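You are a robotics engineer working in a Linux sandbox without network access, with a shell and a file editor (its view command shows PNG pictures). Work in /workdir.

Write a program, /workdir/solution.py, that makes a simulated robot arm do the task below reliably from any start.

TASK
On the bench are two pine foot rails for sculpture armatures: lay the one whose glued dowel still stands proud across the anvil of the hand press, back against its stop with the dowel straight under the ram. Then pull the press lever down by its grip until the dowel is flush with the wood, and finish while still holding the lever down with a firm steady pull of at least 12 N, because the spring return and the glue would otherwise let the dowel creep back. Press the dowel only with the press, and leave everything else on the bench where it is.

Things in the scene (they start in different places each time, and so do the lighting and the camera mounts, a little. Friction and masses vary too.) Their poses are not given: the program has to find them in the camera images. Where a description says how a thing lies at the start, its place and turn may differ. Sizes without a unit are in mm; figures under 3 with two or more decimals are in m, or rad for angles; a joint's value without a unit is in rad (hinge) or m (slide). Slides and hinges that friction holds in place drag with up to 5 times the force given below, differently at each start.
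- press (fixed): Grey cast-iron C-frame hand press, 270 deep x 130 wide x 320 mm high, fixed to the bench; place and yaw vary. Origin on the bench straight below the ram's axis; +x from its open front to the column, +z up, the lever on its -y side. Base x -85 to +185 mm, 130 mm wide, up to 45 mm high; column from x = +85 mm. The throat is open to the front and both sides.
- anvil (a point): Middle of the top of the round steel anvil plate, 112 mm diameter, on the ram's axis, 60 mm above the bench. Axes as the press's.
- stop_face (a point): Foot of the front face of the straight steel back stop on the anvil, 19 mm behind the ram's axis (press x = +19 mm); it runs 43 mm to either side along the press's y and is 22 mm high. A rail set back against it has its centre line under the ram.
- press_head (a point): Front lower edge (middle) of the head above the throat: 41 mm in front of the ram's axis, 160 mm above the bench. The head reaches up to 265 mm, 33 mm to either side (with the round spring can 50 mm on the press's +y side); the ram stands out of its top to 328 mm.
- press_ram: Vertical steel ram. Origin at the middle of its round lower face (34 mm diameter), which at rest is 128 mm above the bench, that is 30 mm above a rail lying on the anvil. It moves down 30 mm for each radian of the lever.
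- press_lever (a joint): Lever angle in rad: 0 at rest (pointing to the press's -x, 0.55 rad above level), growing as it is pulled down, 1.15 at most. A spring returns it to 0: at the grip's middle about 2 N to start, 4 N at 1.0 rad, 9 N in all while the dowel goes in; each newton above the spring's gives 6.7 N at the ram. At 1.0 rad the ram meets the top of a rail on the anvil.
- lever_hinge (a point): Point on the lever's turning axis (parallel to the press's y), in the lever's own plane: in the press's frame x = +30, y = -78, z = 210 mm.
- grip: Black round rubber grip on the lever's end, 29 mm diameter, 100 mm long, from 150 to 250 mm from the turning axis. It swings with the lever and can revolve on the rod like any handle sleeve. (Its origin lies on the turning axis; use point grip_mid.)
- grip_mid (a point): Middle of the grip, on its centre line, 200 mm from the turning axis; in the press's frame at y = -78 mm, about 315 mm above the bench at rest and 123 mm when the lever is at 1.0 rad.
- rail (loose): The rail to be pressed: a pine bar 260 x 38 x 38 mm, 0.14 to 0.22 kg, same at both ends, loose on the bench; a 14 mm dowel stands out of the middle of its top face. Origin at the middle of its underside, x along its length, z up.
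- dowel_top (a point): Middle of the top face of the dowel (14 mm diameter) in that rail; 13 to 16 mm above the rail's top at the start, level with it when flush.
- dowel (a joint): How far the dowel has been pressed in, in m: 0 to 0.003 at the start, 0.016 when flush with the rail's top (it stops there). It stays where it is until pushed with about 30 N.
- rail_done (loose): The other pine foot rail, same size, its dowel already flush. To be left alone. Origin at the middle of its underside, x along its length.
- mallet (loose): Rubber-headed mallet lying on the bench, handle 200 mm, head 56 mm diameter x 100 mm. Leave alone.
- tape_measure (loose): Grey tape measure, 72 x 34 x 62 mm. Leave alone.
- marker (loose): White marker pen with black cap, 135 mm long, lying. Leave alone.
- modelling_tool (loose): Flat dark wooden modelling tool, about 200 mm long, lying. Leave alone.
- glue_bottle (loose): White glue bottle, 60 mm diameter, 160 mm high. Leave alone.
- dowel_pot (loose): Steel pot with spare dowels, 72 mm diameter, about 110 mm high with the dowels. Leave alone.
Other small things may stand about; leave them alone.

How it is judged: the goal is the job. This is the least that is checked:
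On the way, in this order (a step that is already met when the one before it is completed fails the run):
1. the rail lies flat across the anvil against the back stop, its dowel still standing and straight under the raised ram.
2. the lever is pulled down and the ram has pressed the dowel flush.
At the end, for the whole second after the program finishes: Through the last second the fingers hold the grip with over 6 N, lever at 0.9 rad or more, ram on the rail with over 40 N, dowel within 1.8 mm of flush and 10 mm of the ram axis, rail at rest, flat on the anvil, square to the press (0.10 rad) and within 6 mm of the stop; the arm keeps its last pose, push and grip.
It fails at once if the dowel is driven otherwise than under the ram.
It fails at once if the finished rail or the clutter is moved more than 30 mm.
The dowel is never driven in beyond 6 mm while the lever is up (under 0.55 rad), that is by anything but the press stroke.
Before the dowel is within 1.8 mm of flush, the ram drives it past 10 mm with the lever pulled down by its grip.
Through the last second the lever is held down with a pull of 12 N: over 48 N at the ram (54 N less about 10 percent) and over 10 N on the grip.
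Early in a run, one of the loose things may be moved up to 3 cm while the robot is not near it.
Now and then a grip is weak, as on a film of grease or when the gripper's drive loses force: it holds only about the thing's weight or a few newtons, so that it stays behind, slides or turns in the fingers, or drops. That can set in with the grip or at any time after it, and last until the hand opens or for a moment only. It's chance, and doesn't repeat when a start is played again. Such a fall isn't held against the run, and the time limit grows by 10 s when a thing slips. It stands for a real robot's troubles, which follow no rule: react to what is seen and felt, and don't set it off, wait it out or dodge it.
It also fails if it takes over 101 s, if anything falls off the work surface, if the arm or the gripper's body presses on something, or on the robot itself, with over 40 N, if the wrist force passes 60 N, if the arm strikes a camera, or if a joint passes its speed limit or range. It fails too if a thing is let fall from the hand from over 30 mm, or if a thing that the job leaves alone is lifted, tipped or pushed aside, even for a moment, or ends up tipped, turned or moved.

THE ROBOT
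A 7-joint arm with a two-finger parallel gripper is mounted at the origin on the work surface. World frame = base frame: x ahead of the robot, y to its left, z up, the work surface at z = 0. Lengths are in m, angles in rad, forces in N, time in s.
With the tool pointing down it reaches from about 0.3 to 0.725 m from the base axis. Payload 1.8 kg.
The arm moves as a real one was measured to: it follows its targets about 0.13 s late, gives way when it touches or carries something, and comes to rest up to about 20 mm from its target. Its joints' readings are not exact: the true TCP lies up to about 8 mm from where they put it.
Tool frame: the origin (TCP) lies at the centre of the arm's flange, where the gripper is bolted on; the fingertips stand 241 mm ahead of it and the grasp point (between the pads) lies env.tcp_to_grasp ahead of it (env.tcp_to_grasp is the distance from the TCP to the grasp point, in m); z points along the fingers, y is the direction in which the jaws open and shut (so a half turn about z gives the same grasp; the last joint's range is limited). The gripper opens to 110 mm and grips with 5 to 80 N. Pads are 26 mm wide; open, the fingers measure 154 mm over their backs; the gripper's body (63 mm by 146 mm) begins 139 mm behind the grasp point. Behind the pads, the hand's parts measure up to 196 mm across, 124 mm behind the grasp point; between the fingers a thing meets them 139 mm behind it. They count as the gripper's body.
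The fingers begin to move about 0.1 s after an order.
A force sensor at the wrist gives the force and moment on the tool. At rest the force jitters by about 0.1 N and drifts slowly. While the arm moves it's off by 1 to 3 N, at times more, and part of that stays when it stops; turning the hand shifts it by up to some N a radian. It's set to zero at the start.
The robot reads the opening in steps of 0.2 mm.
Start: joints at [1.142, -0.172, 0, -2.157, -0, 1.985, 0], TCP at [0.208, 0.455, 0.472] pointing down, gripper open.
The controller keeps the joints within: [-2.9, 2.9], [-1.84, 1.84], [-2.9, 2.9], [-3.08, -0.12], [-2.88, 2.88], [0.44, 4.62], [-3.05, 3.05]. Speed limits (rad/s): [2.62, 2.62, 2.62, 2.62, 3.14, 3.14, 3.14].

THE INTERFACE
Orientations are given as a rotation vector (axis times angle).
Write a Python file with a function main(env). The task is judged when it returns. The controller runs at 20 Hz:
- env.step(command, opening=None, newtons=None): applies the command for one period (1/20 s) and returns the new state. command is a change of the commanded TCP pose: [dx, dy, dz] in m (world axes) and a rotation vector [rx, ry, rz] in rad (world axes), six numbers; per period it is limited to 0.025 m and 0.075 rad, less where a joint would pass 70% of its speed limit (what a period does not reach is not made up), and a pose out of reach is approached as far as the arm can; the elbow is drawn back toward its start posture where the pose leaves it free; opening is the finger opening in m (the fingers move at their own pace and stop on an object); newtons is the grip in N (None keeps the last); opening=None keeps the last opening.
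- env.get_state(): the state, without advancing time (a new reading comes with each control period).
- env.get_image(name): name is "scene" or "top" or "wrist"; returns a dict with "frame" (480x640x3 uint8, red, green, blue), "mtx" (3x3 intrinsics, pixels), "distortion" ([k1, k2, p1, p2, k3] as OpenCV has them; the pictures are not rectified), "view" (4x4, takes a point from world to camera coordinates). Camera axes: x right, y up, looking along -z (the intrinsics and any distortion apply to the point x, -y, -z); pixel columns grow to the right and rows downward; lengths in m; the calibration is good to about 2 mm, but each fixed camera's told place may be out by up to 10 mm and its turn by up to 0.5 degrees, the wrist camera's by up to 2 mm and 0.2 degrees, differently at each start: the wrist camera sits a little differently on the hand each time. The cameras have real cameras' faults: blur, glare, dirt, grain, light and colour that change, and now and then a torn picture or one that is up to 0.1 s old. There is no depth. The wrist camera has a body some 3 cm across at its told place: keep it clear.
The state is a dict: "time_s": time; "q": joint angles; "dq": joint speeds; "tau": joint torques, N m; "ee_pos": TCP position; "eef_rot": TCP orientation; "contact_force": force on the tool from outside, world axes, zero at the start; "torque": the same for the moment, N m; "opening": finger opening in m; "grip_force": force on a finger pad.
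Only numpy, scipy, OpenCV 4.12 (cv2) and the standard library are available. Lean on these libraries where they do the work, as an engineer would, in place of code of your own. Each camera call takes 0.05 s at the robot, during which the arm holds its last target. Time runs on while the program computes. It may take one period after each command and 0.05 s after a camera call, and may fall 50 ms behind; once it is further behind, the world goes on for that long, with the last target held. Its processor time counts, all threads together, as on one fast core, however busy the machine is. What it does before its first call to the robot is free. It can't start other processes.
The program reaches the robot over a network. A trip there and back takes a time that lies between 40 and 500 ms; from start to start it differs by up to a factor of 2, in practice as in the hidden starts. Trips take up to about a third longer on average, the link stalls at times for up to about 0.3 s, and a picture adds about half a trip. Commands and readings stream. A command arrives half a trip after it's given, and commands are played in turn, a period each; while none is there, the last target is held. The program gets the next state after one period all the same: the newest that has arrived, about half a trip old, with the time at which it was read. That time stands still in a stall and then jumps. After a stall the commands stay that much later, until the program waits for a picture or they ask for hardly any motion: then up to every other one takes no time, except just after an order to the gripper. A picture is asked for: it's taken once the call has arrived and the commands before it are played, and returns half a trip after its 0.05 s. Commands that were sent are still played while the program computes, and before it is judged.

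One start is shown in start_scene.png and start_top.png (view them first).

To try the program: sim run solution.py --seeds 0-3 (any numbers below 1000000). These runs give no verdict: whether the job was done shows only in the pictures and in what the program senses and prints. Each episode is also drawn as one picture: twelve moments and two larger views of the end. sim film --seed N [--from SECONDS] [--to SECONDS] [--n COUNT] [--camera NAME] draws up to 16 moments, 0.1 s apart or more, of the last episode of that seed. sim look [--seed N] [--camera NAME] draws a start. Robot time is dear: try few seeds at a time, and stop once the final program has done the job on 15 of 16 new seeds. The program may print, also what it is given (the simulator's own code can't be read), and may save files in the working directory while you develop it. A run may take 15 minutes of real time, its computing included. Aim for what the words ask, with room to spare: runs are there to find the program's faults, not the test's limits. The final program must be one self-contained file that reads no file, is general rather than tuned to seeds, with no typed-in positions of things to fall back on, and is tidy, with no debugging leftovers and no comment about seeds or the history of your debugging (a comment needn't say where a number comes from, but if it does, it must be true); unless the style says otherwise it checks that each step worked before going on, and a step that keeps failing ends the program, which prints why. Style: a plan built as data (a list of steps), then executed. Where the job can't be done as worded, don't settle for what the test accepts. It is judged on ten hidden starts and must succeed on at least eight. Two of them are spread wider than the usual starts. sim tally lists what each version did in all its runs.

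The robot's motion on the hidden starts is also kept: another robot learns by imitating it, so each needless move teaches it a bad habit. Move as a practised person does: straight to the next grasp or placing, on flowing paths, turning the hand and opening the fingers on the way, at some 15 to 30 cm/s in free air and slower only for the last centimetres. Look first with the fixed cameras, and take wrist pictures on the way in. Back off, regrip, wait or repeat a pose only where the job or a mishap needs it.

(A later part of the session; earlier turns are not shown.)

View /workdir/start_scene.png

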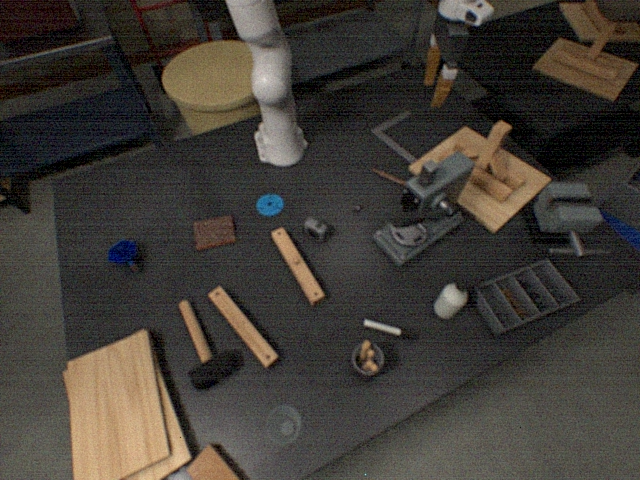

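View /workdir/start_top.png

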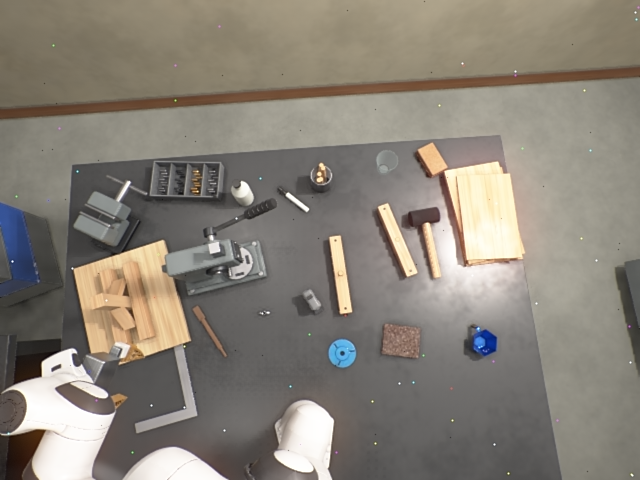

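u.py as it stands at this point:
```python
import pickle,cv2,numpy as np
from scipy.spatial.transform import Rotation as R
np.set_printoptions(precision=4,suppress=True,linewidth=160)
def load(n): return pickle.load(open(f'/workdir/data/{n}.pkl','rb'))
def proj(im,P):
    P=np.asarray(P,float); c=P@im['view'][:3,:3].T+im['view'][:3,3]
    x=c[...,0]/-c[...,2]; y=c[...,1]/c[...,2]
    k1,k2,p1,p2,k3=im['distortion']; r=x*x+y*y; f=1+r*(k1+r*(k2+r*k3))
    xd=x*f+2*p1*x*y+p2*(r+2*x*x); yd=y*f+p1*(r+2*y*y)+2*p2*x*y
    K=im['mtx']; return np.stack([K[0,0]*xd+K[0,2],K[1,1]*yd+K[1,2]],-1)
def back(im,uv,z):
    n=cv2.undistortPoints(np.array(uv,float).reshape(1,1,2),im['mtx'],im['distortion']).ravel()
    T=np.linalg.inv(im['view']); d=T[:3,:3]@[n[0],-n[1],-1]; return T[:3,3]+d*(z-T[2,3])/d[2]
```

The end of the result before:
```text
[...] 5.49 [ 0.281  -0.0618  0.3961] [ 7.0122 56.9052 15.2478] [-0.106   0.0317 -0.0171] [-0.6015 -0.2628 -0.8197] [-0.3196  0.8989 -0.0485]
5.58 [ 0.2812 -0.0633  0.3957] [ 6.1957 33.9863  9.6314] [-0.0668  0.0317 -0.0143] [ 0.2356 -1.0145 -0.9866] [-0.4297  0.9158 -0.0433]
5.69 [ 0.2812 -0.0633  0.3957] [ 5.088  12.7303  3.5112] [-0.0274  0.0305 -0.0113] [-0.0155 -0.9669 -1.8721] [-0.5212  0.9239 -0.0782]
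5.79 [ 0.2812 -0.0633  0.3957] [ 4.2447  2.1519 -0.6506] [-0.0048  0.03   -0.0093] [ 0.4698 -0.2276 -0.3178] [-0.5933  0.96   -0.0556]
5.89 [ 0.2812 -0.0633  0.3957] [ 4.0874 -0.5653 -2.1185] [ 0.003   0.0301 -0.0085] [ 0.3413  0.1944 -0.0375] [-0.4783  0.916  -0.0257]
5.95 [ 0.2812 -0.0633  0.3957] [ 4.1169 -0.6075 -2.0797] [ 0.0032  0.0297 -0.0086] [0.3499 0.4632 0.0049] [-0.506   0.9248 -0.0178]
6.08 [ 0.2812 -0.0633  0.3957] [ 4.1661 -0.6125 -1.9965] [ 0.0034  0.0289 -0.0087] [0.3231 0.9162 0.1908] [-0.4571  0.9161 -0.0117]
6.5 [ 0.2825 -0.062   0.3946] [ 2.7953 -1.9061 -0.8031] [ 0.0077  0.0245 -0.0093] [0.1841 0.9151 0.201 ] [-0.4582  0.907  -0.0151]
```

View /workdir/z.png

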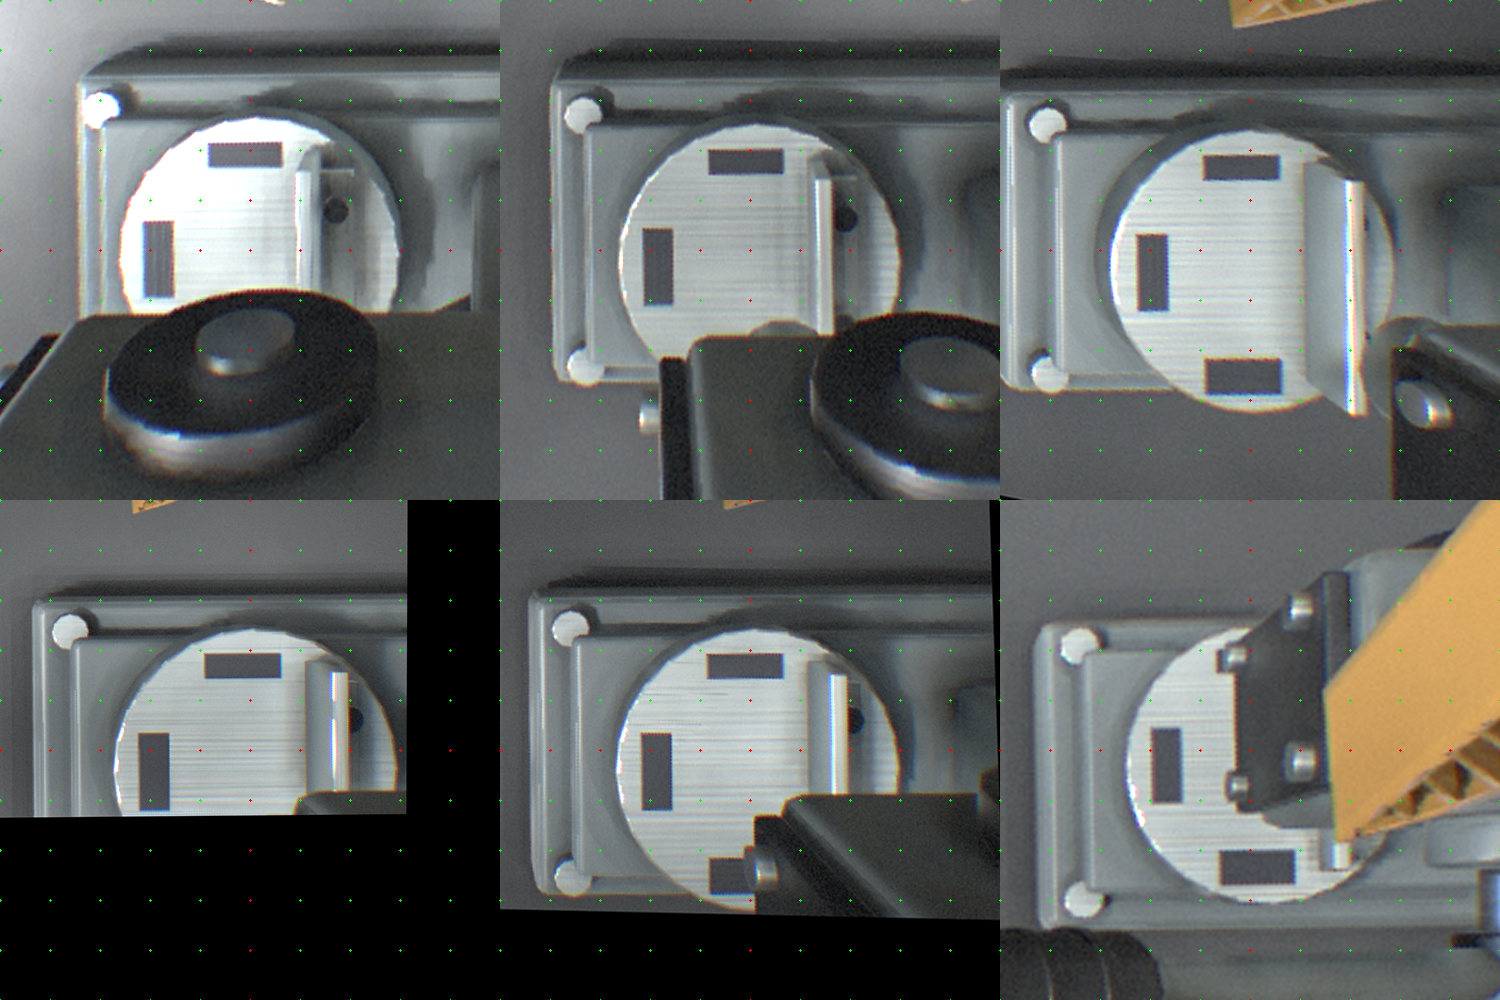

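```bash
cd /workdir; cat > z.py <<'E'
from u import *
d=load('survey12')
P=R.from_rotvec([0,0,1.399])
def box(x0,x1,y0,y1,z0,z1):
    c=[(x0,y0),(x1,y0),(x1,y1),(x0,y1)]; L=[]
    for i in range(4):
        a,b=c[i],c[(i+1)%4]; L+=[[(*a,z0),(*b,z0)],[(*a,z1),(*b,z1)],[(*a,z0),(*a,z1)]]
    return L
t=np.linspace(0,2*np.pi,30)
circ=lambda x,y,z,r:[np.c_[x+r*np.cos(t),y+r*np.sin(t),z+0*t]]
L=box(-85,185,-65,65,0,25)+box(-35,170,-33,33,160,265)+box(-15,15,-15,15,265,328)+circ(0,0,60,56)+box(85,170,-33,33,45,160)
for x in(-71,171):
  for y in(-52,52): L+=circ(x,y,32,8)
L+=[np.c_[30+40*np.cos(t),50+0*t,210+40*np.sin(t)]]
for s in(150,250): L+=[np.array([30,-78,210])+s*np.array([-np.cos(.55),0,np.sin(.55)])+14.5*(np.outer(np.cos(t),[0,1,0])+np.outer(np.sin(t),[np.sin(.55),0,np.cos(.55)]))]
ims=[]
for im,off,crop,f in [(d['pics'][0][0],(4,-3),(100,0,600,330),1.9),(d['pics'][11][0],(3,-5),(40,60,640,330),1.58),(d['pics'][10][0],(6,-6),(0,110,400,380),2.375),(d['scene'],(0,0),(320,150,500,290),4.7)]:
    o=np.array([.533,.116,0])+P.apply([off[0]/1e3,off[1]/1e3,0])
    fr=cv2.convertScaleAbs(im['frame'][:,:,::-1],alpha=1.6)[crop[1]:crop[3],crop[0]:crop[2]]
    fr=cv2.resize(fr,None,fx=f,fy=f,interpolation=cv2.INTER_CUBIC)
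    for l in L:
        uv=(proj(im,o+P.apply(np.array(l)/1e3))-crop[:2]+.5)*f-.5
        cv2.polylines(fr,[np.int32(uv*16)],False,(0,255,255),1,cv2.LINE_AA,4)
    c=np.zeros((660,950,3),'u1'); c[:fr.shape[0],:fr.shape[1]]=fr[:660,:950]; ims.append(c)
cv2.imwrite('z.png',np.vstack([np.hstack(ims[:2]),np.hstack(ims[2:])]))
E
python3 z.py
```

View /workdir/z.png

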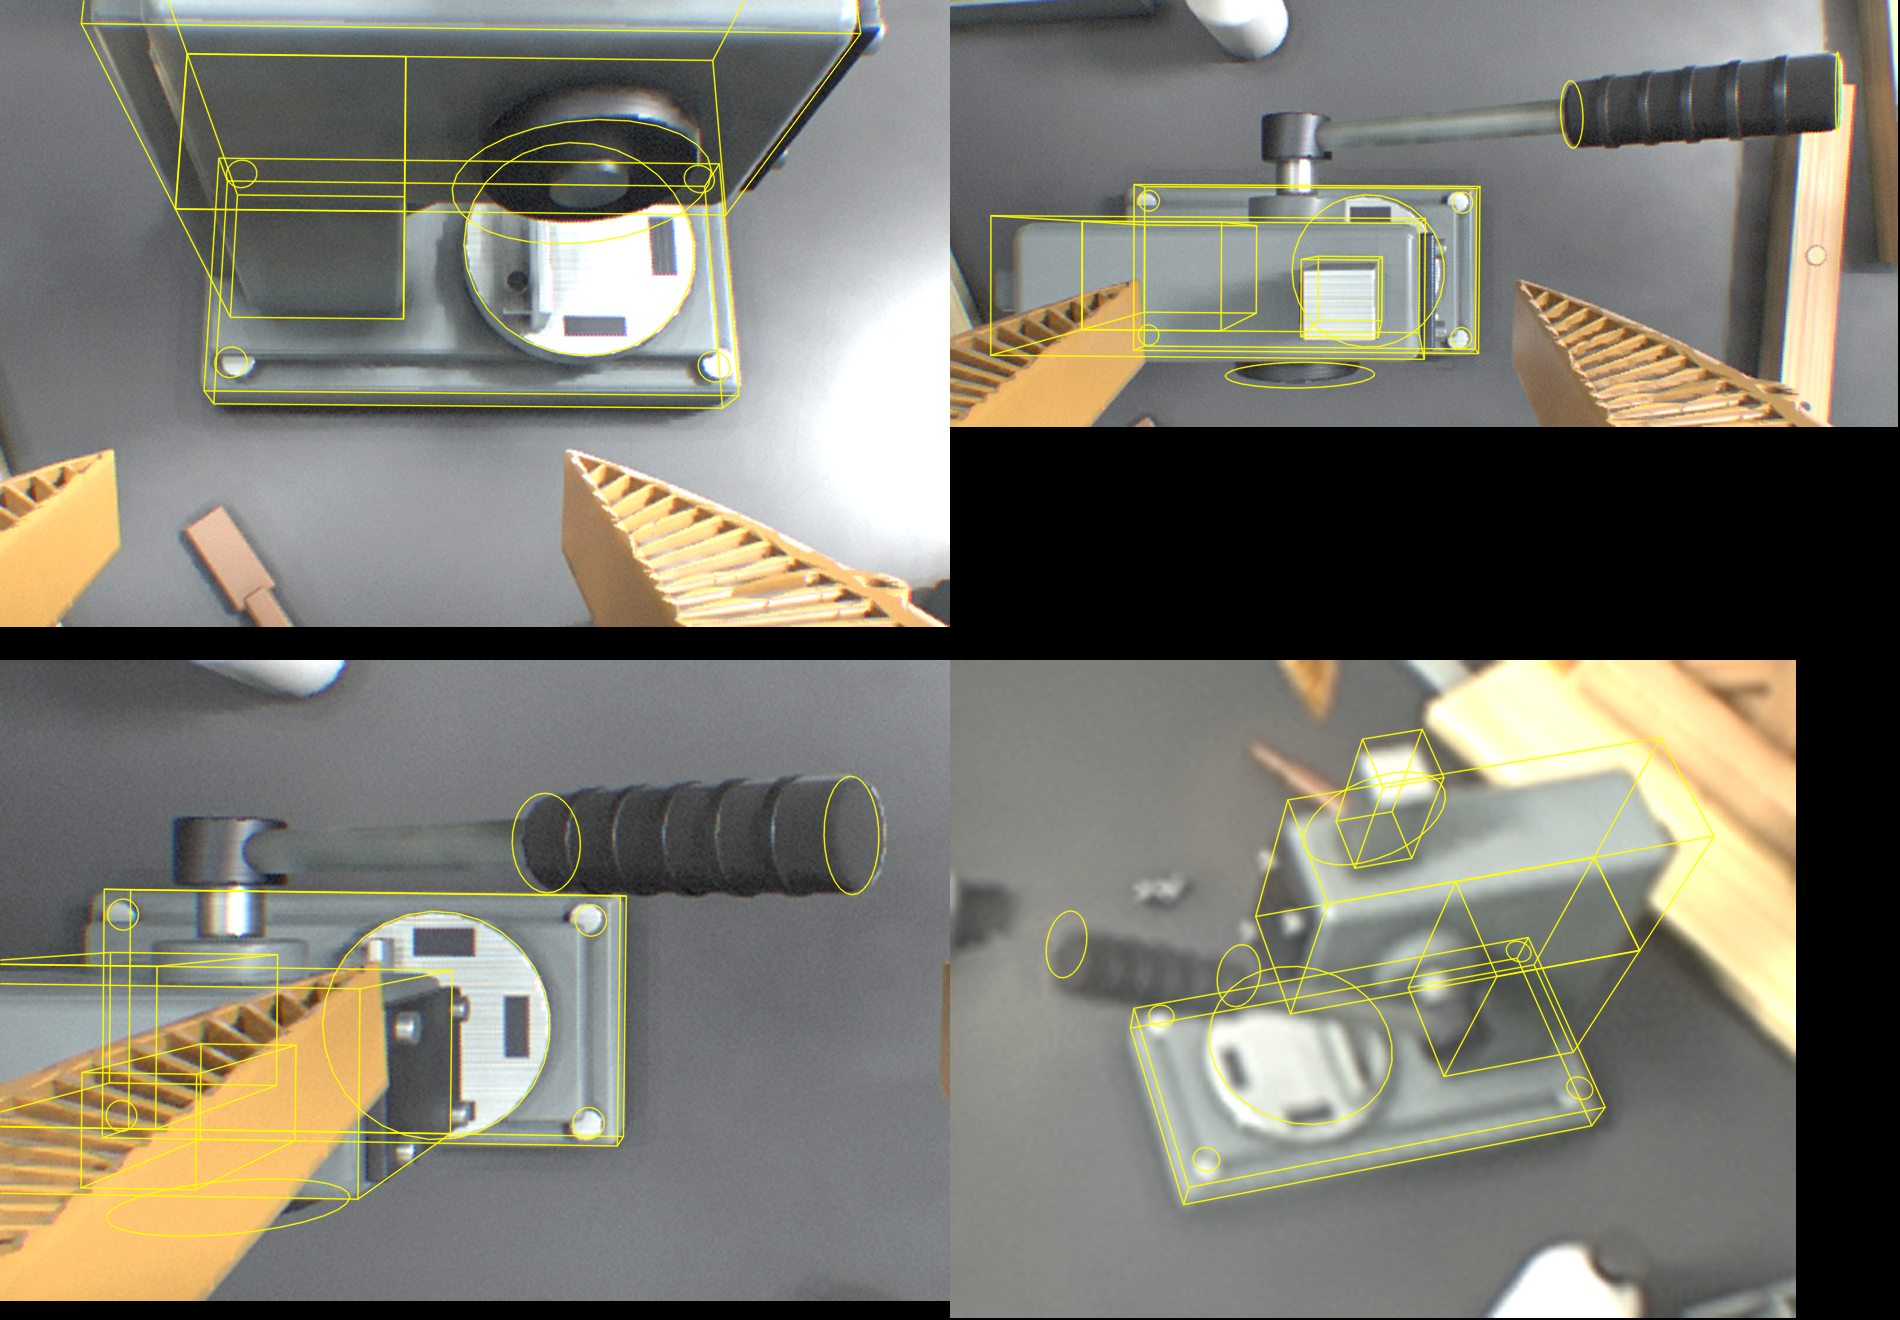

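```bash
cd /workdir; cat > vis.py <<'E'
import cv2
import numpy as np
from scipy.optimize import least_squares
from scipy.spatial.transform import Rotation

cv2.setNumThreads(1)
MM = 1e-3

# ------------------------------------------------------------------ poses


def pose(xyz=(0, 0, 0), rotvec=(0, 0, 0)):
    """4x4 transform from a translation and a rotation vector."""
    T = np.eye(4)
    T[:3, :3] = cv2.Rodrigues(np.array(rotvec, float))[0]
    T[:3, 3] = xyz
    return T


def flat(x, y, yaw, z=0.0):
    return pose((x, y, z), (0, 0, yaw))


def inv(T):
    return np.linalg.inv(T)


def apply(T, points):
    return np.asarray(points) @ T[:3, :3].T + T[:3, 3]


def turn(A, B):
    """Rotation vector (world axes) that takes A's orientation to B's."""
    return Rotation.from_matrix(B[:3, :3] @ A[:3, :3].T).as_rotvec()


def yaw_of(T):
    return np.arctan2(T[1, 0], T[0, 0])


# ------------------------------------------------------------------ shapes
# An edge model has one row per point: x, y, z and the edge's level normal,
# which points to the brighter side where that is known.

RAIL_HALF, RAIL_SIDE, RAIL_HOLE = 0.130, 0.038, 0.112
ANVIL_Z = 0.060
HINGE = np.array([0.030, -0.078, 0.210])
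LEVER_RISE, GRIP_RADIUS, LEVER_FLUSH = 0.55, 0.200, 1.0

# Boxes (low corner, high corner) around the press's parts, in its frame.
PRESS_BOXES = MM * np.array([
    [(-85, -65, 0), (185, 65, 24)],       # base plate
    [(-70, -50, 24), (170, 50, 44)],      # plinth
    [(85, -33, 44), (160, 33, 160)],      # column
    [(-41, -33, 160), (160, 33, 264)],    # head
    [(-3, 33, 177), (63, 50, 243)],       # spring can
    [(-14, -14, 128), (14, 14, 327)],     # ram
])


def line(a, b, z, step):
    """Edge from a to b (mm) whose normal points to the left."""
    a, b = np.array(a, float), np.array(b, float)
    length = np.linalg.norm(b - a)
    n = max(1, round(length / step))
    xy = a + np.outer((np.arange(n) + 0.5) / n, b - a)
    normal = np.array([a[1] - b[1], b[0] - a[0]]) / length
    return np.c_[xy * MM, np.full(n, z * MM), np.tile(normal, (n, 1))]


def rectangle(x0, x1, y0, y1, z, step):
    corners = [(x0, y0), (x1, y0), (x1, y1), (x0, y1)]
    return np.vstack([line(corners[i - 1], corners[i], z, step) for i in range(4)])


def circle(x, y, z, radius, n):
    a = np.arange(n) * 2 * np.pi / n
    out = np.c_[np.cos(a), np.sin(a)]
    return np.c_[((x, y) + radius * out) * MM, np.full(n, z * MM), -out]


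def dark(edges):
    """The same outline, darker inside than outside."""
    return edges * (1, 1, 1, -1, -1)


def anvil_edges(step):
    slots = [(-47, -35, -15, 15), (-20, 10, 37, 47), (-20, 10, -49, -35)]
    return np.vstack([circle(0, 0, 60, 56, round(350 / step))]
                     + [dark(rectangle(*s, 60, step * 0.7)) for s in slots])


PRESS_OUTLINE = np.vstack([
    anvil_edges(9),
    rectangle(-85, 185, -65, 65, 24.5, 16),
    rectangle(-35, 159, -32, 32, 264.5, 11),
    rectangle(-14, 14, -14, 14, 328, 6),
    *[circle(x, y, 32, 7, 6) for x in (-72, 172) for y in (-52, 52)],
])
ANVIL_DETAIL = anvil_edges(3)


def unhidden(edges, eye, boxes):
    """The edge points that no box hides from the eye (all in one frame)."""
    points = edges[:, None, :3]
    ray = eye - points + 1e-9
    t0, t1 = (boxes[:, 0] - points) / ray, (boxes[:, 1] - points) / ray
    enter, leave = np.minimum(t0, t1).max(2), np.maximum(t0, t1).min(2)
    return edges[~((leave > np.maximum(enter, 0.0) + 0.003) & (enter < 1)).any(1)]


# ------------------------------------------------------------------ pictures

GREY, WOOD = (0.33, 0.34, 0.33), (0.9, 0.4, -0.5)


class Picture:
    """A calibrated camera picture, reduced to one channel by a colour mix."""

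    def __init__(self, shot, mix):
        self.view, self.mtx, self.distortion = shot["view"], shot["mtx"], shot["distortion"]
        self.eye = inv(self.view)[:3, 3]
        frame = shot["frame"].astype(np.float32)
        self.image = cv2.GaussianBlur(cv2.transform(frame, np.float32([mix])), (0, 0), 0.7)

    def project(self, points):
        c = apply(self.view, points)
        x, y = -c[..., 0] / c[..., 2], c[..., 1] / c[..., 2]
        k1, k2, p1, p2, k3 = self.distortion
        r = x * x + y * y
        radial = 1 + r * (k1 + r * (k2 + r * k3))
        u = x * radial + 2 * p1 * x * y + p2 * (r + 2 * x * x)
        v = y * radial + p1 * (r + 2 * y * y) + 2 * p2 * x * y
        return np.stack([self.mtx[0, 0] * u + self.mtx[0, 2], self.mtx[1, 1] * v + self.mtx[1, 2]], -1)

    def sample(self, pixels):
        """Values at a 2-D array of pixels; NaN outside the picture."""
        return cv2.remap(self.image, pixels.astype(np.float32), None, cv2.INTER_LINEAR,
                         borderValue=np.nan)

    def plane(self, T, xs, ys, z):
        """The picture as seen on the plane at height z of frame T; indexed [y, x]."""
        X, Y = np.meshgrid(xs, ys)
        return self.sample(self.project(apply(T, np.dstack([X, Y, np.full_like(X, z)]))))


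class EdgeMatcher:
    """Scores level edge models at every place of a grid on the bench."""
    BINS = 24

    def __init__(self, picture, xs, ys, reach, signed):
        self.picture, self.xs, self.ys, self.signed = picture, xs, ys, signed
        self.cell = xs[1] - xs[0]
        self.pad = int(reach / self.cell) + 2
        self.layers = {}

    def layer(self, z):
        """Per edge direction, how well the picture's gradient at height z agrees with it."""
        if z not in self.layers:
            xs, ys = (v[0] + self.cell * np.arange(-self.pad, len(v) + self.pad) for v in (self.xs, self.ys))
            plane = self.picture.plane(np.eye(4), xs, ys, z)
            gx, gy = np.nan_to_num(cv2.Sobel(plane, -1, 1, 0)), np.nan_to_num(cv2.Sobel(plane, -1, 0, 1))
            size = np.hypot(gx, gy)
            noise = np.median(size[size > 0][::7]) if size.any() else 0
            size = np.hypot(size, np.float32(4 * noise + 6))
            gx, gy = gx / size, gy / size
            if not self.signed:
                gx, gy = gx * gx - gy * gy, 2 * gx * gy
            angles = np.arange(self.BINS) * 2 * np.pi / self.BINS
            self.layers[z] = [cv2.addWeighted(gx, np.cos(a), gy, np.sin(a), 0) for a in angles]
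        return self.layers[z]

    def score(self, edges, yaw):
        """Mean agreement (up to 1) of the model, turned by yaw, at each place."""
        cells = np.rint(apply(flat(0, 0, yaw), edges[:, :3])[:, :2] / self.cell).astype(int) + self.pad
        angle = (np.arctan2(edges[:, 4], edges[:, 3]) + yaw) * (1 if self.signed else 2)
        bins = np.rint(angle * self.BINS / (2 * np.pi)).astype(int) % self.BINS
        h, w = len(self.ys), len(self.xs)
        total = np.zeros((h, w), np.float32)
        for (i, j), b, z in zip(cells.tolist(), bins.tolist(), edges[:, 2].tolist()):
            total += self.layer(z)[b][j:j + h, i:i + w]
        return total / max(len(edges), 1)


def span(centre, half, step):
    n = round(half / step)
    return centre + step * np.arange(-n, n + 1)


def peak(volume, xs, ys, yaws):
    k, j, i = np.unravel_index(np.argmax(volume), volume.shape)
    return np.array([xs[i], ys[j], yaws[k]]), float(volume[k, j, i])


def press_scores(picture, xs, ys, yaws):
    matcher = EdgeMatcher(picture, xs, ys, 0.2, signed=False)
    volume = []
    for yaw in yaws:
        eye = apply(inv(flat(xs.mean(), ys.mean(), yaw)), picture.eye)
        volume.append(matcher.score(unhidden(PRESS_OUTLINE, eye, PRESS_BOXES[2:]), yaw))
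    return np.array(volume)


# A rail's outline follows the upper or the lower edge of each side face.
RAIL_FACES = [[line(a, b, z, step) for z in (38, 0)] for a, b, step in [
    ((-130, -19), (130, -19), 16), ((130, 19), (-130, 19), 16),
    ((130, -19), (130, 19), 8), ((-130, 19), (-130, -19), 8)]]


def rail_scores(picture, xs, ys, yaws):
    matcher = EdgeMatcher(picture, xs, ys, 0.135, signed=True)
    volume = []
    for yaw in yaws:
        a, b, c, d = (np.maximum(matcher.score(upper, yaw), 0.9 * matcher.score(lower, yaw))
                      for upper, lower in RAIL_FACES)
        volume.append(0.6 * np.minimum(a, b) + 0.2 * (c + d))
    return np.array(volume)


BENCH_X, BENCH_Y = span(0.55, 0.25, 0.005), span(-0.025, 0.475, 0.005)


def find_on_bench(pictures, scores, yaws, count):
    """The best `count` places for a model in the fixed cameras, which may disagree by
    some 2 cm. Each is given as one (x, y, yaw) and score per camera."""
    slack = np.ones((5, 5), np.uint8)
    volume = sum(np.array([cv2.dilate(s, slack) for s in scores(p, BENCH_X, BENCH_Y, yaws)])
                 for p in pictures)
    found = []
    for _ in range(count):
        (x, y, yaw), _ = peak(volume, BENCH_X, BENCH_Y, yaws)
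        grid = span(x, 0.024, 0.002), span(y, 0.024, 0.002), span(yaw, 0.06, 0.015)
        found.append([peak(scores(p, *grid), *grid) for p in pictures])
        X, Y = np.meshgrid(BENCH_X - x, BENCH_Y - y)
        along, across = X * np.cos(yaw) + Y * np.sin(yaw), Y * np.cos(yaw) - X * np.sin(yaw)
        volume[:, (np.abs(along) < 0.2) & (np.abs(across) < 0.04)] = -1
    return found


def merged(sightings):
    """Pose and score from the cameras' separate sightings of one thing."""
    places, scores = zip(*sightings)
    return flat(*np.average(places, axis=0, weights=np.maximum(scores, 0.01) ** 2)), np.mean(scores)


def dowel_mark(picture, rail):
    """How much the middle of a rail's top differs from the grain beside it, in a fixed
    camera: a standing dowel shows its side and its shadow."""
    top = picture.plane(rail, span(0, 0.07, 0.002), span(0, 0.012, 0.002), RAIL_SIDE)
    top = np.nan_to_num(top)
    rest = cv2.GaussianBlur(top - np.median(top, axis=1, keepdims=True), (0, 0), 1.0)
    return float(rest[:, 25:46].std() / (np.median(top) + 1))
E
cat > t1.py <<'E'
from u import load
from vis import *
import time,sys,pickle
from multiprocessing import Pool
np.set_printoptions(precision=3,suppress=True,linewidth=200)
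def f(s):
    d=load('s%d'%s); t=time.process_time()
    shots=[d['top'][0],d['scene'][0]]
    G=[Picture(x,GREY) for x in shots]; W=[Picture(x,WOOD) for x in shots]
    pr=find_on_bench(G,press_scores,span(np.pi/2,.9,.06),2); t1=time.process_time()
    ra=find_on_bench(W,rail_scores,span(0,np.pi/2,.05),3); t2=time.process_time()
    out='%d t %.2f %.2f'%(s,t1-t,t2-t1)
    out+='\n  press %s %s  %.2f %.2f | next %.2f'%(pr[0][0][0],pr[0][1][0]-pr[0][0][0],pr[0][0][1],pr[0][1][1],merged(pr[1])[1])
    for r in ra[:2]: out+='\n  rail %s %s  %.2f %.2f mark %s'%(r[0][0],r[1][0]-r[0][0],r[0][1],r[1][1],np.array([dowel_mark(p,flat(*x[0])) for p,x in zip(G,r)]))
    out+=' | next %.2f'%merged(ra[2])[1]
    ims=[]
    for c in range(2):
        im=shots[c]['frame'][:,:,::-1].copy()
        for u in G[c].project(apply(flat(*pr[0][c][0]),PRESS_OUTLINE[:,:3])): cv2.circle(im,tuple(np.int32(u+.5)),0,(0,255,255),-1)
        marks=[sum(dowel_mark(p,flat(*x[0])) for p,x in zip(G,r)) for r in ra[:2]]
        for k,r in enumerate(ra[:2]):
            for u in G[c].project(apply(flat(*r[c][0]),rectangle(-130,130,-19,19,38,12)[:,:3])): cv2.circle(im,tuple(np.int32(u+.5)),1,(0,0,255) if k==np.argmax(marks) else (255,0,0),-1)
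        im=im[150:340,150:470].copy() if c==0 else im[180:370,170:490].copy()
        cv2.putText(im,str(s),(5,20),0,.7,(0,255,0),2); ims.append(im)
    return out,np.hstack(ims),(merged(pr[0])[0],[merged(r)[0] for r in ra[:2]],int(np.argmax(marks)))
if __name__=='__main__':
    a,b=int(sys.argv[1]),int(sys.argv[2])
    res=Pool(4).map(f,range(a,b))
    for r in res: print(r[0])
    pickle.dump([r[2] for r in res],open('poses_%d.pkl'%a,'wb'))
    cv2.imwrite('z.png',np.vstack([np.hstack([r[1] for r in res[i:i+3]]) for i in range(0,len(res),3)]))
E
OMP_NUM_THREADS=1 python3 t1.py 0 24
```

View /workdir/z.png

```text
0 t 0.44 0.20
  press [ 0.607 -0.017  1.331] [-0.016  0.002  0.015]  0.53 0.33 | next 0.14
  rail [ 0.517 -0.24   0.035] [-0.02  -0.002  0.   ]  0.99 0.91 mark [0.046 0.093]
  rail [ 0.432 -0.117 -0.4  ] [-0.024  0.004  0.015]  0.97 0.77 mark [0.015 0.008] | next 0.58
1 t 0.30 0.18
  press [0.581 0.067 1.796] [ 0.012 -0.016 -0.015]  0.70 0.43 | next 0.17
  rail [ 0.511 -0.198 -0.15 ] [ 0.014 -0.016  0.   ]  0.98 0.96 mark [0.039 0.052]
  rail [ 0.472 -0.393 -0.3  ] [ 0.016 -0.016  0.03 ]  0.98 0.98 mark [0.033 0.094] | next 0.58
2 t 0.43 0.25
  press [ 0.465 -0.022  1.361] [-0.014  0.004  0.   ]  0.57 0.52 | next 0.16
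  rail [ 0.492 -0.335 -0.37 ] [-0.014  0.01   0.   ]  0.94 0.94 mark [0.067 0.088]
  rail [ 0.525 -0.212 -0.145] [-0.01   0.004  0.   ]  0.85 0.96 mark [0.04  0.054] | next 0.59
3 t 0.38 0.23
  press [0.488 0.044 1.616] [ 0.     0.006 -0.045]  0.59 0.50 | next 0.20
  rail [ 0.491 -0.171 -0.115] [0.002 0.006 0.   ]  0.97 0.94 mark [0.033 0.02 ]
  rail [ 0.462 -0.265 -0.15 ] [-0.002  0.008  0.015]  0.97 0.95 mark [0.07  0.067] | next 0.62
4 t 0.44 0.29
  press [ 0.54  -0.     1.361] [-0.004  0.002  0.   ]  0.69 0.51 | next 0.21
  rail [ 0.541 -0.177 -0.285] [ 0.012 -0.002  0.015]  0.86 0.93 mark [0.012 0.014]
  rail [ 0.478 -0.293 -0.25 ] [ 0.002 -0.002  0.   ]  0.99 0.72 mark [0.043 0.127] | next 0.56
5 t 0.41 0.27
  press [0.515 0.03  1.451] [ 0.    -0.002  0.   ]  0.68 0.41 | next 0.16
  rail [ 0.504 -0.352  0.015] [ 0.004 -0.008  0.   ]  0.98 0.92 mark [0.015 0.028]
  rail [ 0.573 -0.195 -0.145] [ 0.002 -0.004  0.03 ]  0.97 0.91 mark [0.038 0.09 ] | next 0.53
6 t 0.39 0.22
  press [0.441 0.136 1.526] [ 0.004  0.004 -0.03 ]  0.53 0.42 | next 0.21
  rail [ 0.584 -0.384 -0.015] [0.006 0.004 0.   ]  0.95 0.94 mark [0.03  0.022]
  rail [ 0.504 -0.131 -0.015] [ 0.006  0.006 -0.015]  0.96 0.93 mark [0.037 0.073] | next 0.59
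7 t 0.32 0.21
  press [0.463 0.129 1.421] [-0.004  0.008 -0.015]  0.71 0.52 | next 0.27
  rail [ 0.458 -0.336  0.05 ] [-0.008  0.006  0.   ]  0.99 0.96 mark [0.061 0.05 ]
  rail [ 0.525 -0.214  0.1  ] [-0.006  0.006  0.   ]  0.98 0.96 mark [0.015 0.016] | next 0.56
8 t 0.31 0.20
  press [0.558 0.178 1.721] [ 0.01  -0.002 -0.03 ]  0.77 0.47 | next 0.18
  rail [ 0.548 -0.257 -0.17 ] [0.012 0.002 0.   ]  0.98 0.96 mark [0.061 0.067]
  rail [ 0.493 -0.367  0.035] [0.01  0.002 0.   ]  0.98 0.88 mark [0.022 0.007] | next 0.49
9 t 0.32 0.19
  press [0.52  0.111 1.706] [-0.02   0.004  0.015]  0.51 0.45 | next 0.15
  rail [ 0.663 -0.12   0.2  ] [-0.014  0.002  0.015]  0.87 0.97 mark [0.03  0.087]
  rail [ 0.522 -0.333 -0.08 ] [-0.016  0.     0.015]  0.86 0.97 mark [0.007 0.012] | next 0.59
10 t 0.29 0.22
  press [0.558 0.107 1.406] [ 0.     0.008 -0.03 ]  0.62 0.45 | next 0.17
  rail [ 0.559 -0.173  0.17 ] [0.006 0.006 0.   ]  0.99 0.97 mark [0.029 0.031]
  rail [ 0.516 -0.347  0.165] [0.006 0.004 0.   ]  0.97 0.97 mark [0.048 0.085] | next 0.58
11 t 0.41 0.25
  press [0.589 0.077 1.346] [ 0.006 -0.006  0.   ]  0.44 0.49 | next 0.15
  rail [ 0.583 -0.085  0.015] [ 0.014 -0.006  0.   ]  0.86 0.97 mark [0.002 0.118]
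  rail [ 0.581 -0.312  0.05 ] [ 0.006 -0.004 -0.015]  0.88 0.97 mark [0.    0.037] | next 0.55
12 t 0.37 0.23
  press [0.536 0.119 1.421] [ 0.004 -0.01  -0.03 ]  0.70 0.62 | next 0.29
  rail [ 0.612 -0.323 -0.08 ] [ 0.006 -0.008  0.015]  0.97 0.97 mark [0.076 0.069]
  rail [ 0.491 -0.217 -0.25 ] [ 0.006 -0.008  0.   ]  0.98 0.98 mark [0.014 0.013] | next 0.56
13 t 0.37 0.22
  press [0.6   0.197 1.451] [-0.012 -0.006  0.   ]  0.53 0.46 | next 0.12
  rail [ 0.598 -0.27   0.05 ] [-0.012 -0.006  0.   ]  0.95 0.97 mark [0.056 0.071]
  rail [ 0.508 -0.187  0.385] [-0.01  -0.006  0.   ]  0.96 0.96 mark [0.036 0.019] | next 0.60
14 t 0.39 0.27
  press [ 0.513 -0.     1.766] [-0.002 -0.002 -0.03 ]  0.67 0.33 | next 0.20
  rail [ 0.583 -0.237  0.115] [-0.004 -0.004  0.015]  0.94 0.89 mark [0.079 0.033]
  rail [ 0.518 -0.338 -0.15 ] [ 0.    -0.002  0.   ]  0.95 0.88 mark [0.021 0.017] | next 0.55
15 t 0.39 0.18
  press [0.501 0.095 1.346] [ 0.    -0.004 -0.03 ]  0.71 0.59 | next 0.28
  rail [ 0.503 -0.312 -0.1  ] [ 0.002 -0.002  0.   ]  0.93 0.96 mark [0.05  0.054]
  rail [ 0.426 -0.203  0.15 ] [ 0.002 -0.004  0.   ]  0.97 0.95 mark [0.019 0.015] | next 0.57
16 t 0.39 0.21
  press [0.568 0.158 1.511] [ 0.01   0.012 -0.03 ]  0.58 0.47 | next 0.12
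  rail [ 0.396 -0.11   0.495] [ 0.014  0.014 -0.03 ]  0.96 0.94 mark [0.021 0.023]
  rail [ 0.379 -0.241  0.115] [0.014 0.016 0.   ]  0.96 0.97 mark [0.048 0.081] | next 0.54
17 t 0.29 0.21
  press [0.583 0.13  1.511] [ 0.014 -0.006  0.   ]  0.65 0.40 | next 0.25
  rail [ 0.426 -0.223 -0.015] [ 0.016 -0.01   0.   ]  0.98 0.96 mark [0.029 0.067]
  rail [ 0.535 -0.32   0.115] [ 0.02 -0.01  0.  ]  0.98 0.96 mark [0.014 0.016] | next 0.50
18 t 0.34 0.21
  press [0.452 0.025 1.376] [ 0.006  0.    -0.03 ]  0.65 0.43 | next 0.18
  rail [ 0.552 -0.358  0.015] [ 0.008 -0.002 -0.015]  0.92 0.94 mark [0.003 0.015]
  rail [ 0.617 -0.257 -0.215] [ 0.006 -0.002  0.   ]  0.94 0.94 mark [0.02  0.127] | next 0.59
19 t 0.34 0.19
  press [0.617 0.157 1.361] [-0.014 -0.006 -0.015]  0.74 0.53 | next 0.25
  rail [ 0.545 -0.29  -0.115] [-0.016 -0.008 -0.03 ]  0.97 0.96 mark [0.01  0.011]
  rail [ 0.418 -0.178 -0.3  ] [-0.016 -0.006  0.   ]  0.99 0.96 mark [0.048 0.082] | next 0.56
20 t 0.36 0.22
  press [ 0.503 -0.012  1.586] [ 0.004  0.002 -0.015]  0.77 0.58 | next 0.29
  rail [ 0.551 -0.364  0.215] [ 0.002  0.004 -0.015]  0.97 0.91 mark [0.009 0.02 ]
  rail [ 0.643 -0.264  0.165] [0.004 0.004 0.   ]  0.96 0.96 mark [0.041 0.1  ] | next 0.45
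21 t 0.37 0.23
  press [0.533 0.167 1.361] [-0.016 -0.008  0.   ]  0.62 0.46 | next 0.13
  rail [ 0.55  -0.338 -0.115] [-0.01  -0.01   0.015]  0.98 0.95 mark [0.016 0.02 ]
  rail [ 0.573 -0.2    0.015] [-0.014 -0.008  0.   ]  0.98 0.94 mark [0.038 0.049] | next 0.55
22 t 0.27 0.22
  press [0.488 0.115 1.646] [-0.006  0.01  -0.03 ]  0.66 0.53 | next 0.21
  rail [ 0.647 -0.16   0.23 ] [-0.006  0.008  0.   ]  0.98 0.98 mark [0.075 0.049]
  rail [ 0.528 -0.306 -0.3  ] [-0.004  0.008  0.015]  0.99 0.97 mark [0.031 0.022] | next 0.59
23 t 0.39 0.26
  press [0.547 0.027 1.376] [-0.004  0.01   0.   ]  0.64 0.54 | next 0.28
  rail [ 0.535 -0.162  0.035] [0.    0.012 0.   ]  0.93 0.95 mark [0.018 0.014]
  rail [ 0.627 -0.299  0.17 ] [-0.002  0.012  0.   ]  0.90 0.97 mark [0.078 0.049] | next 0.57
```

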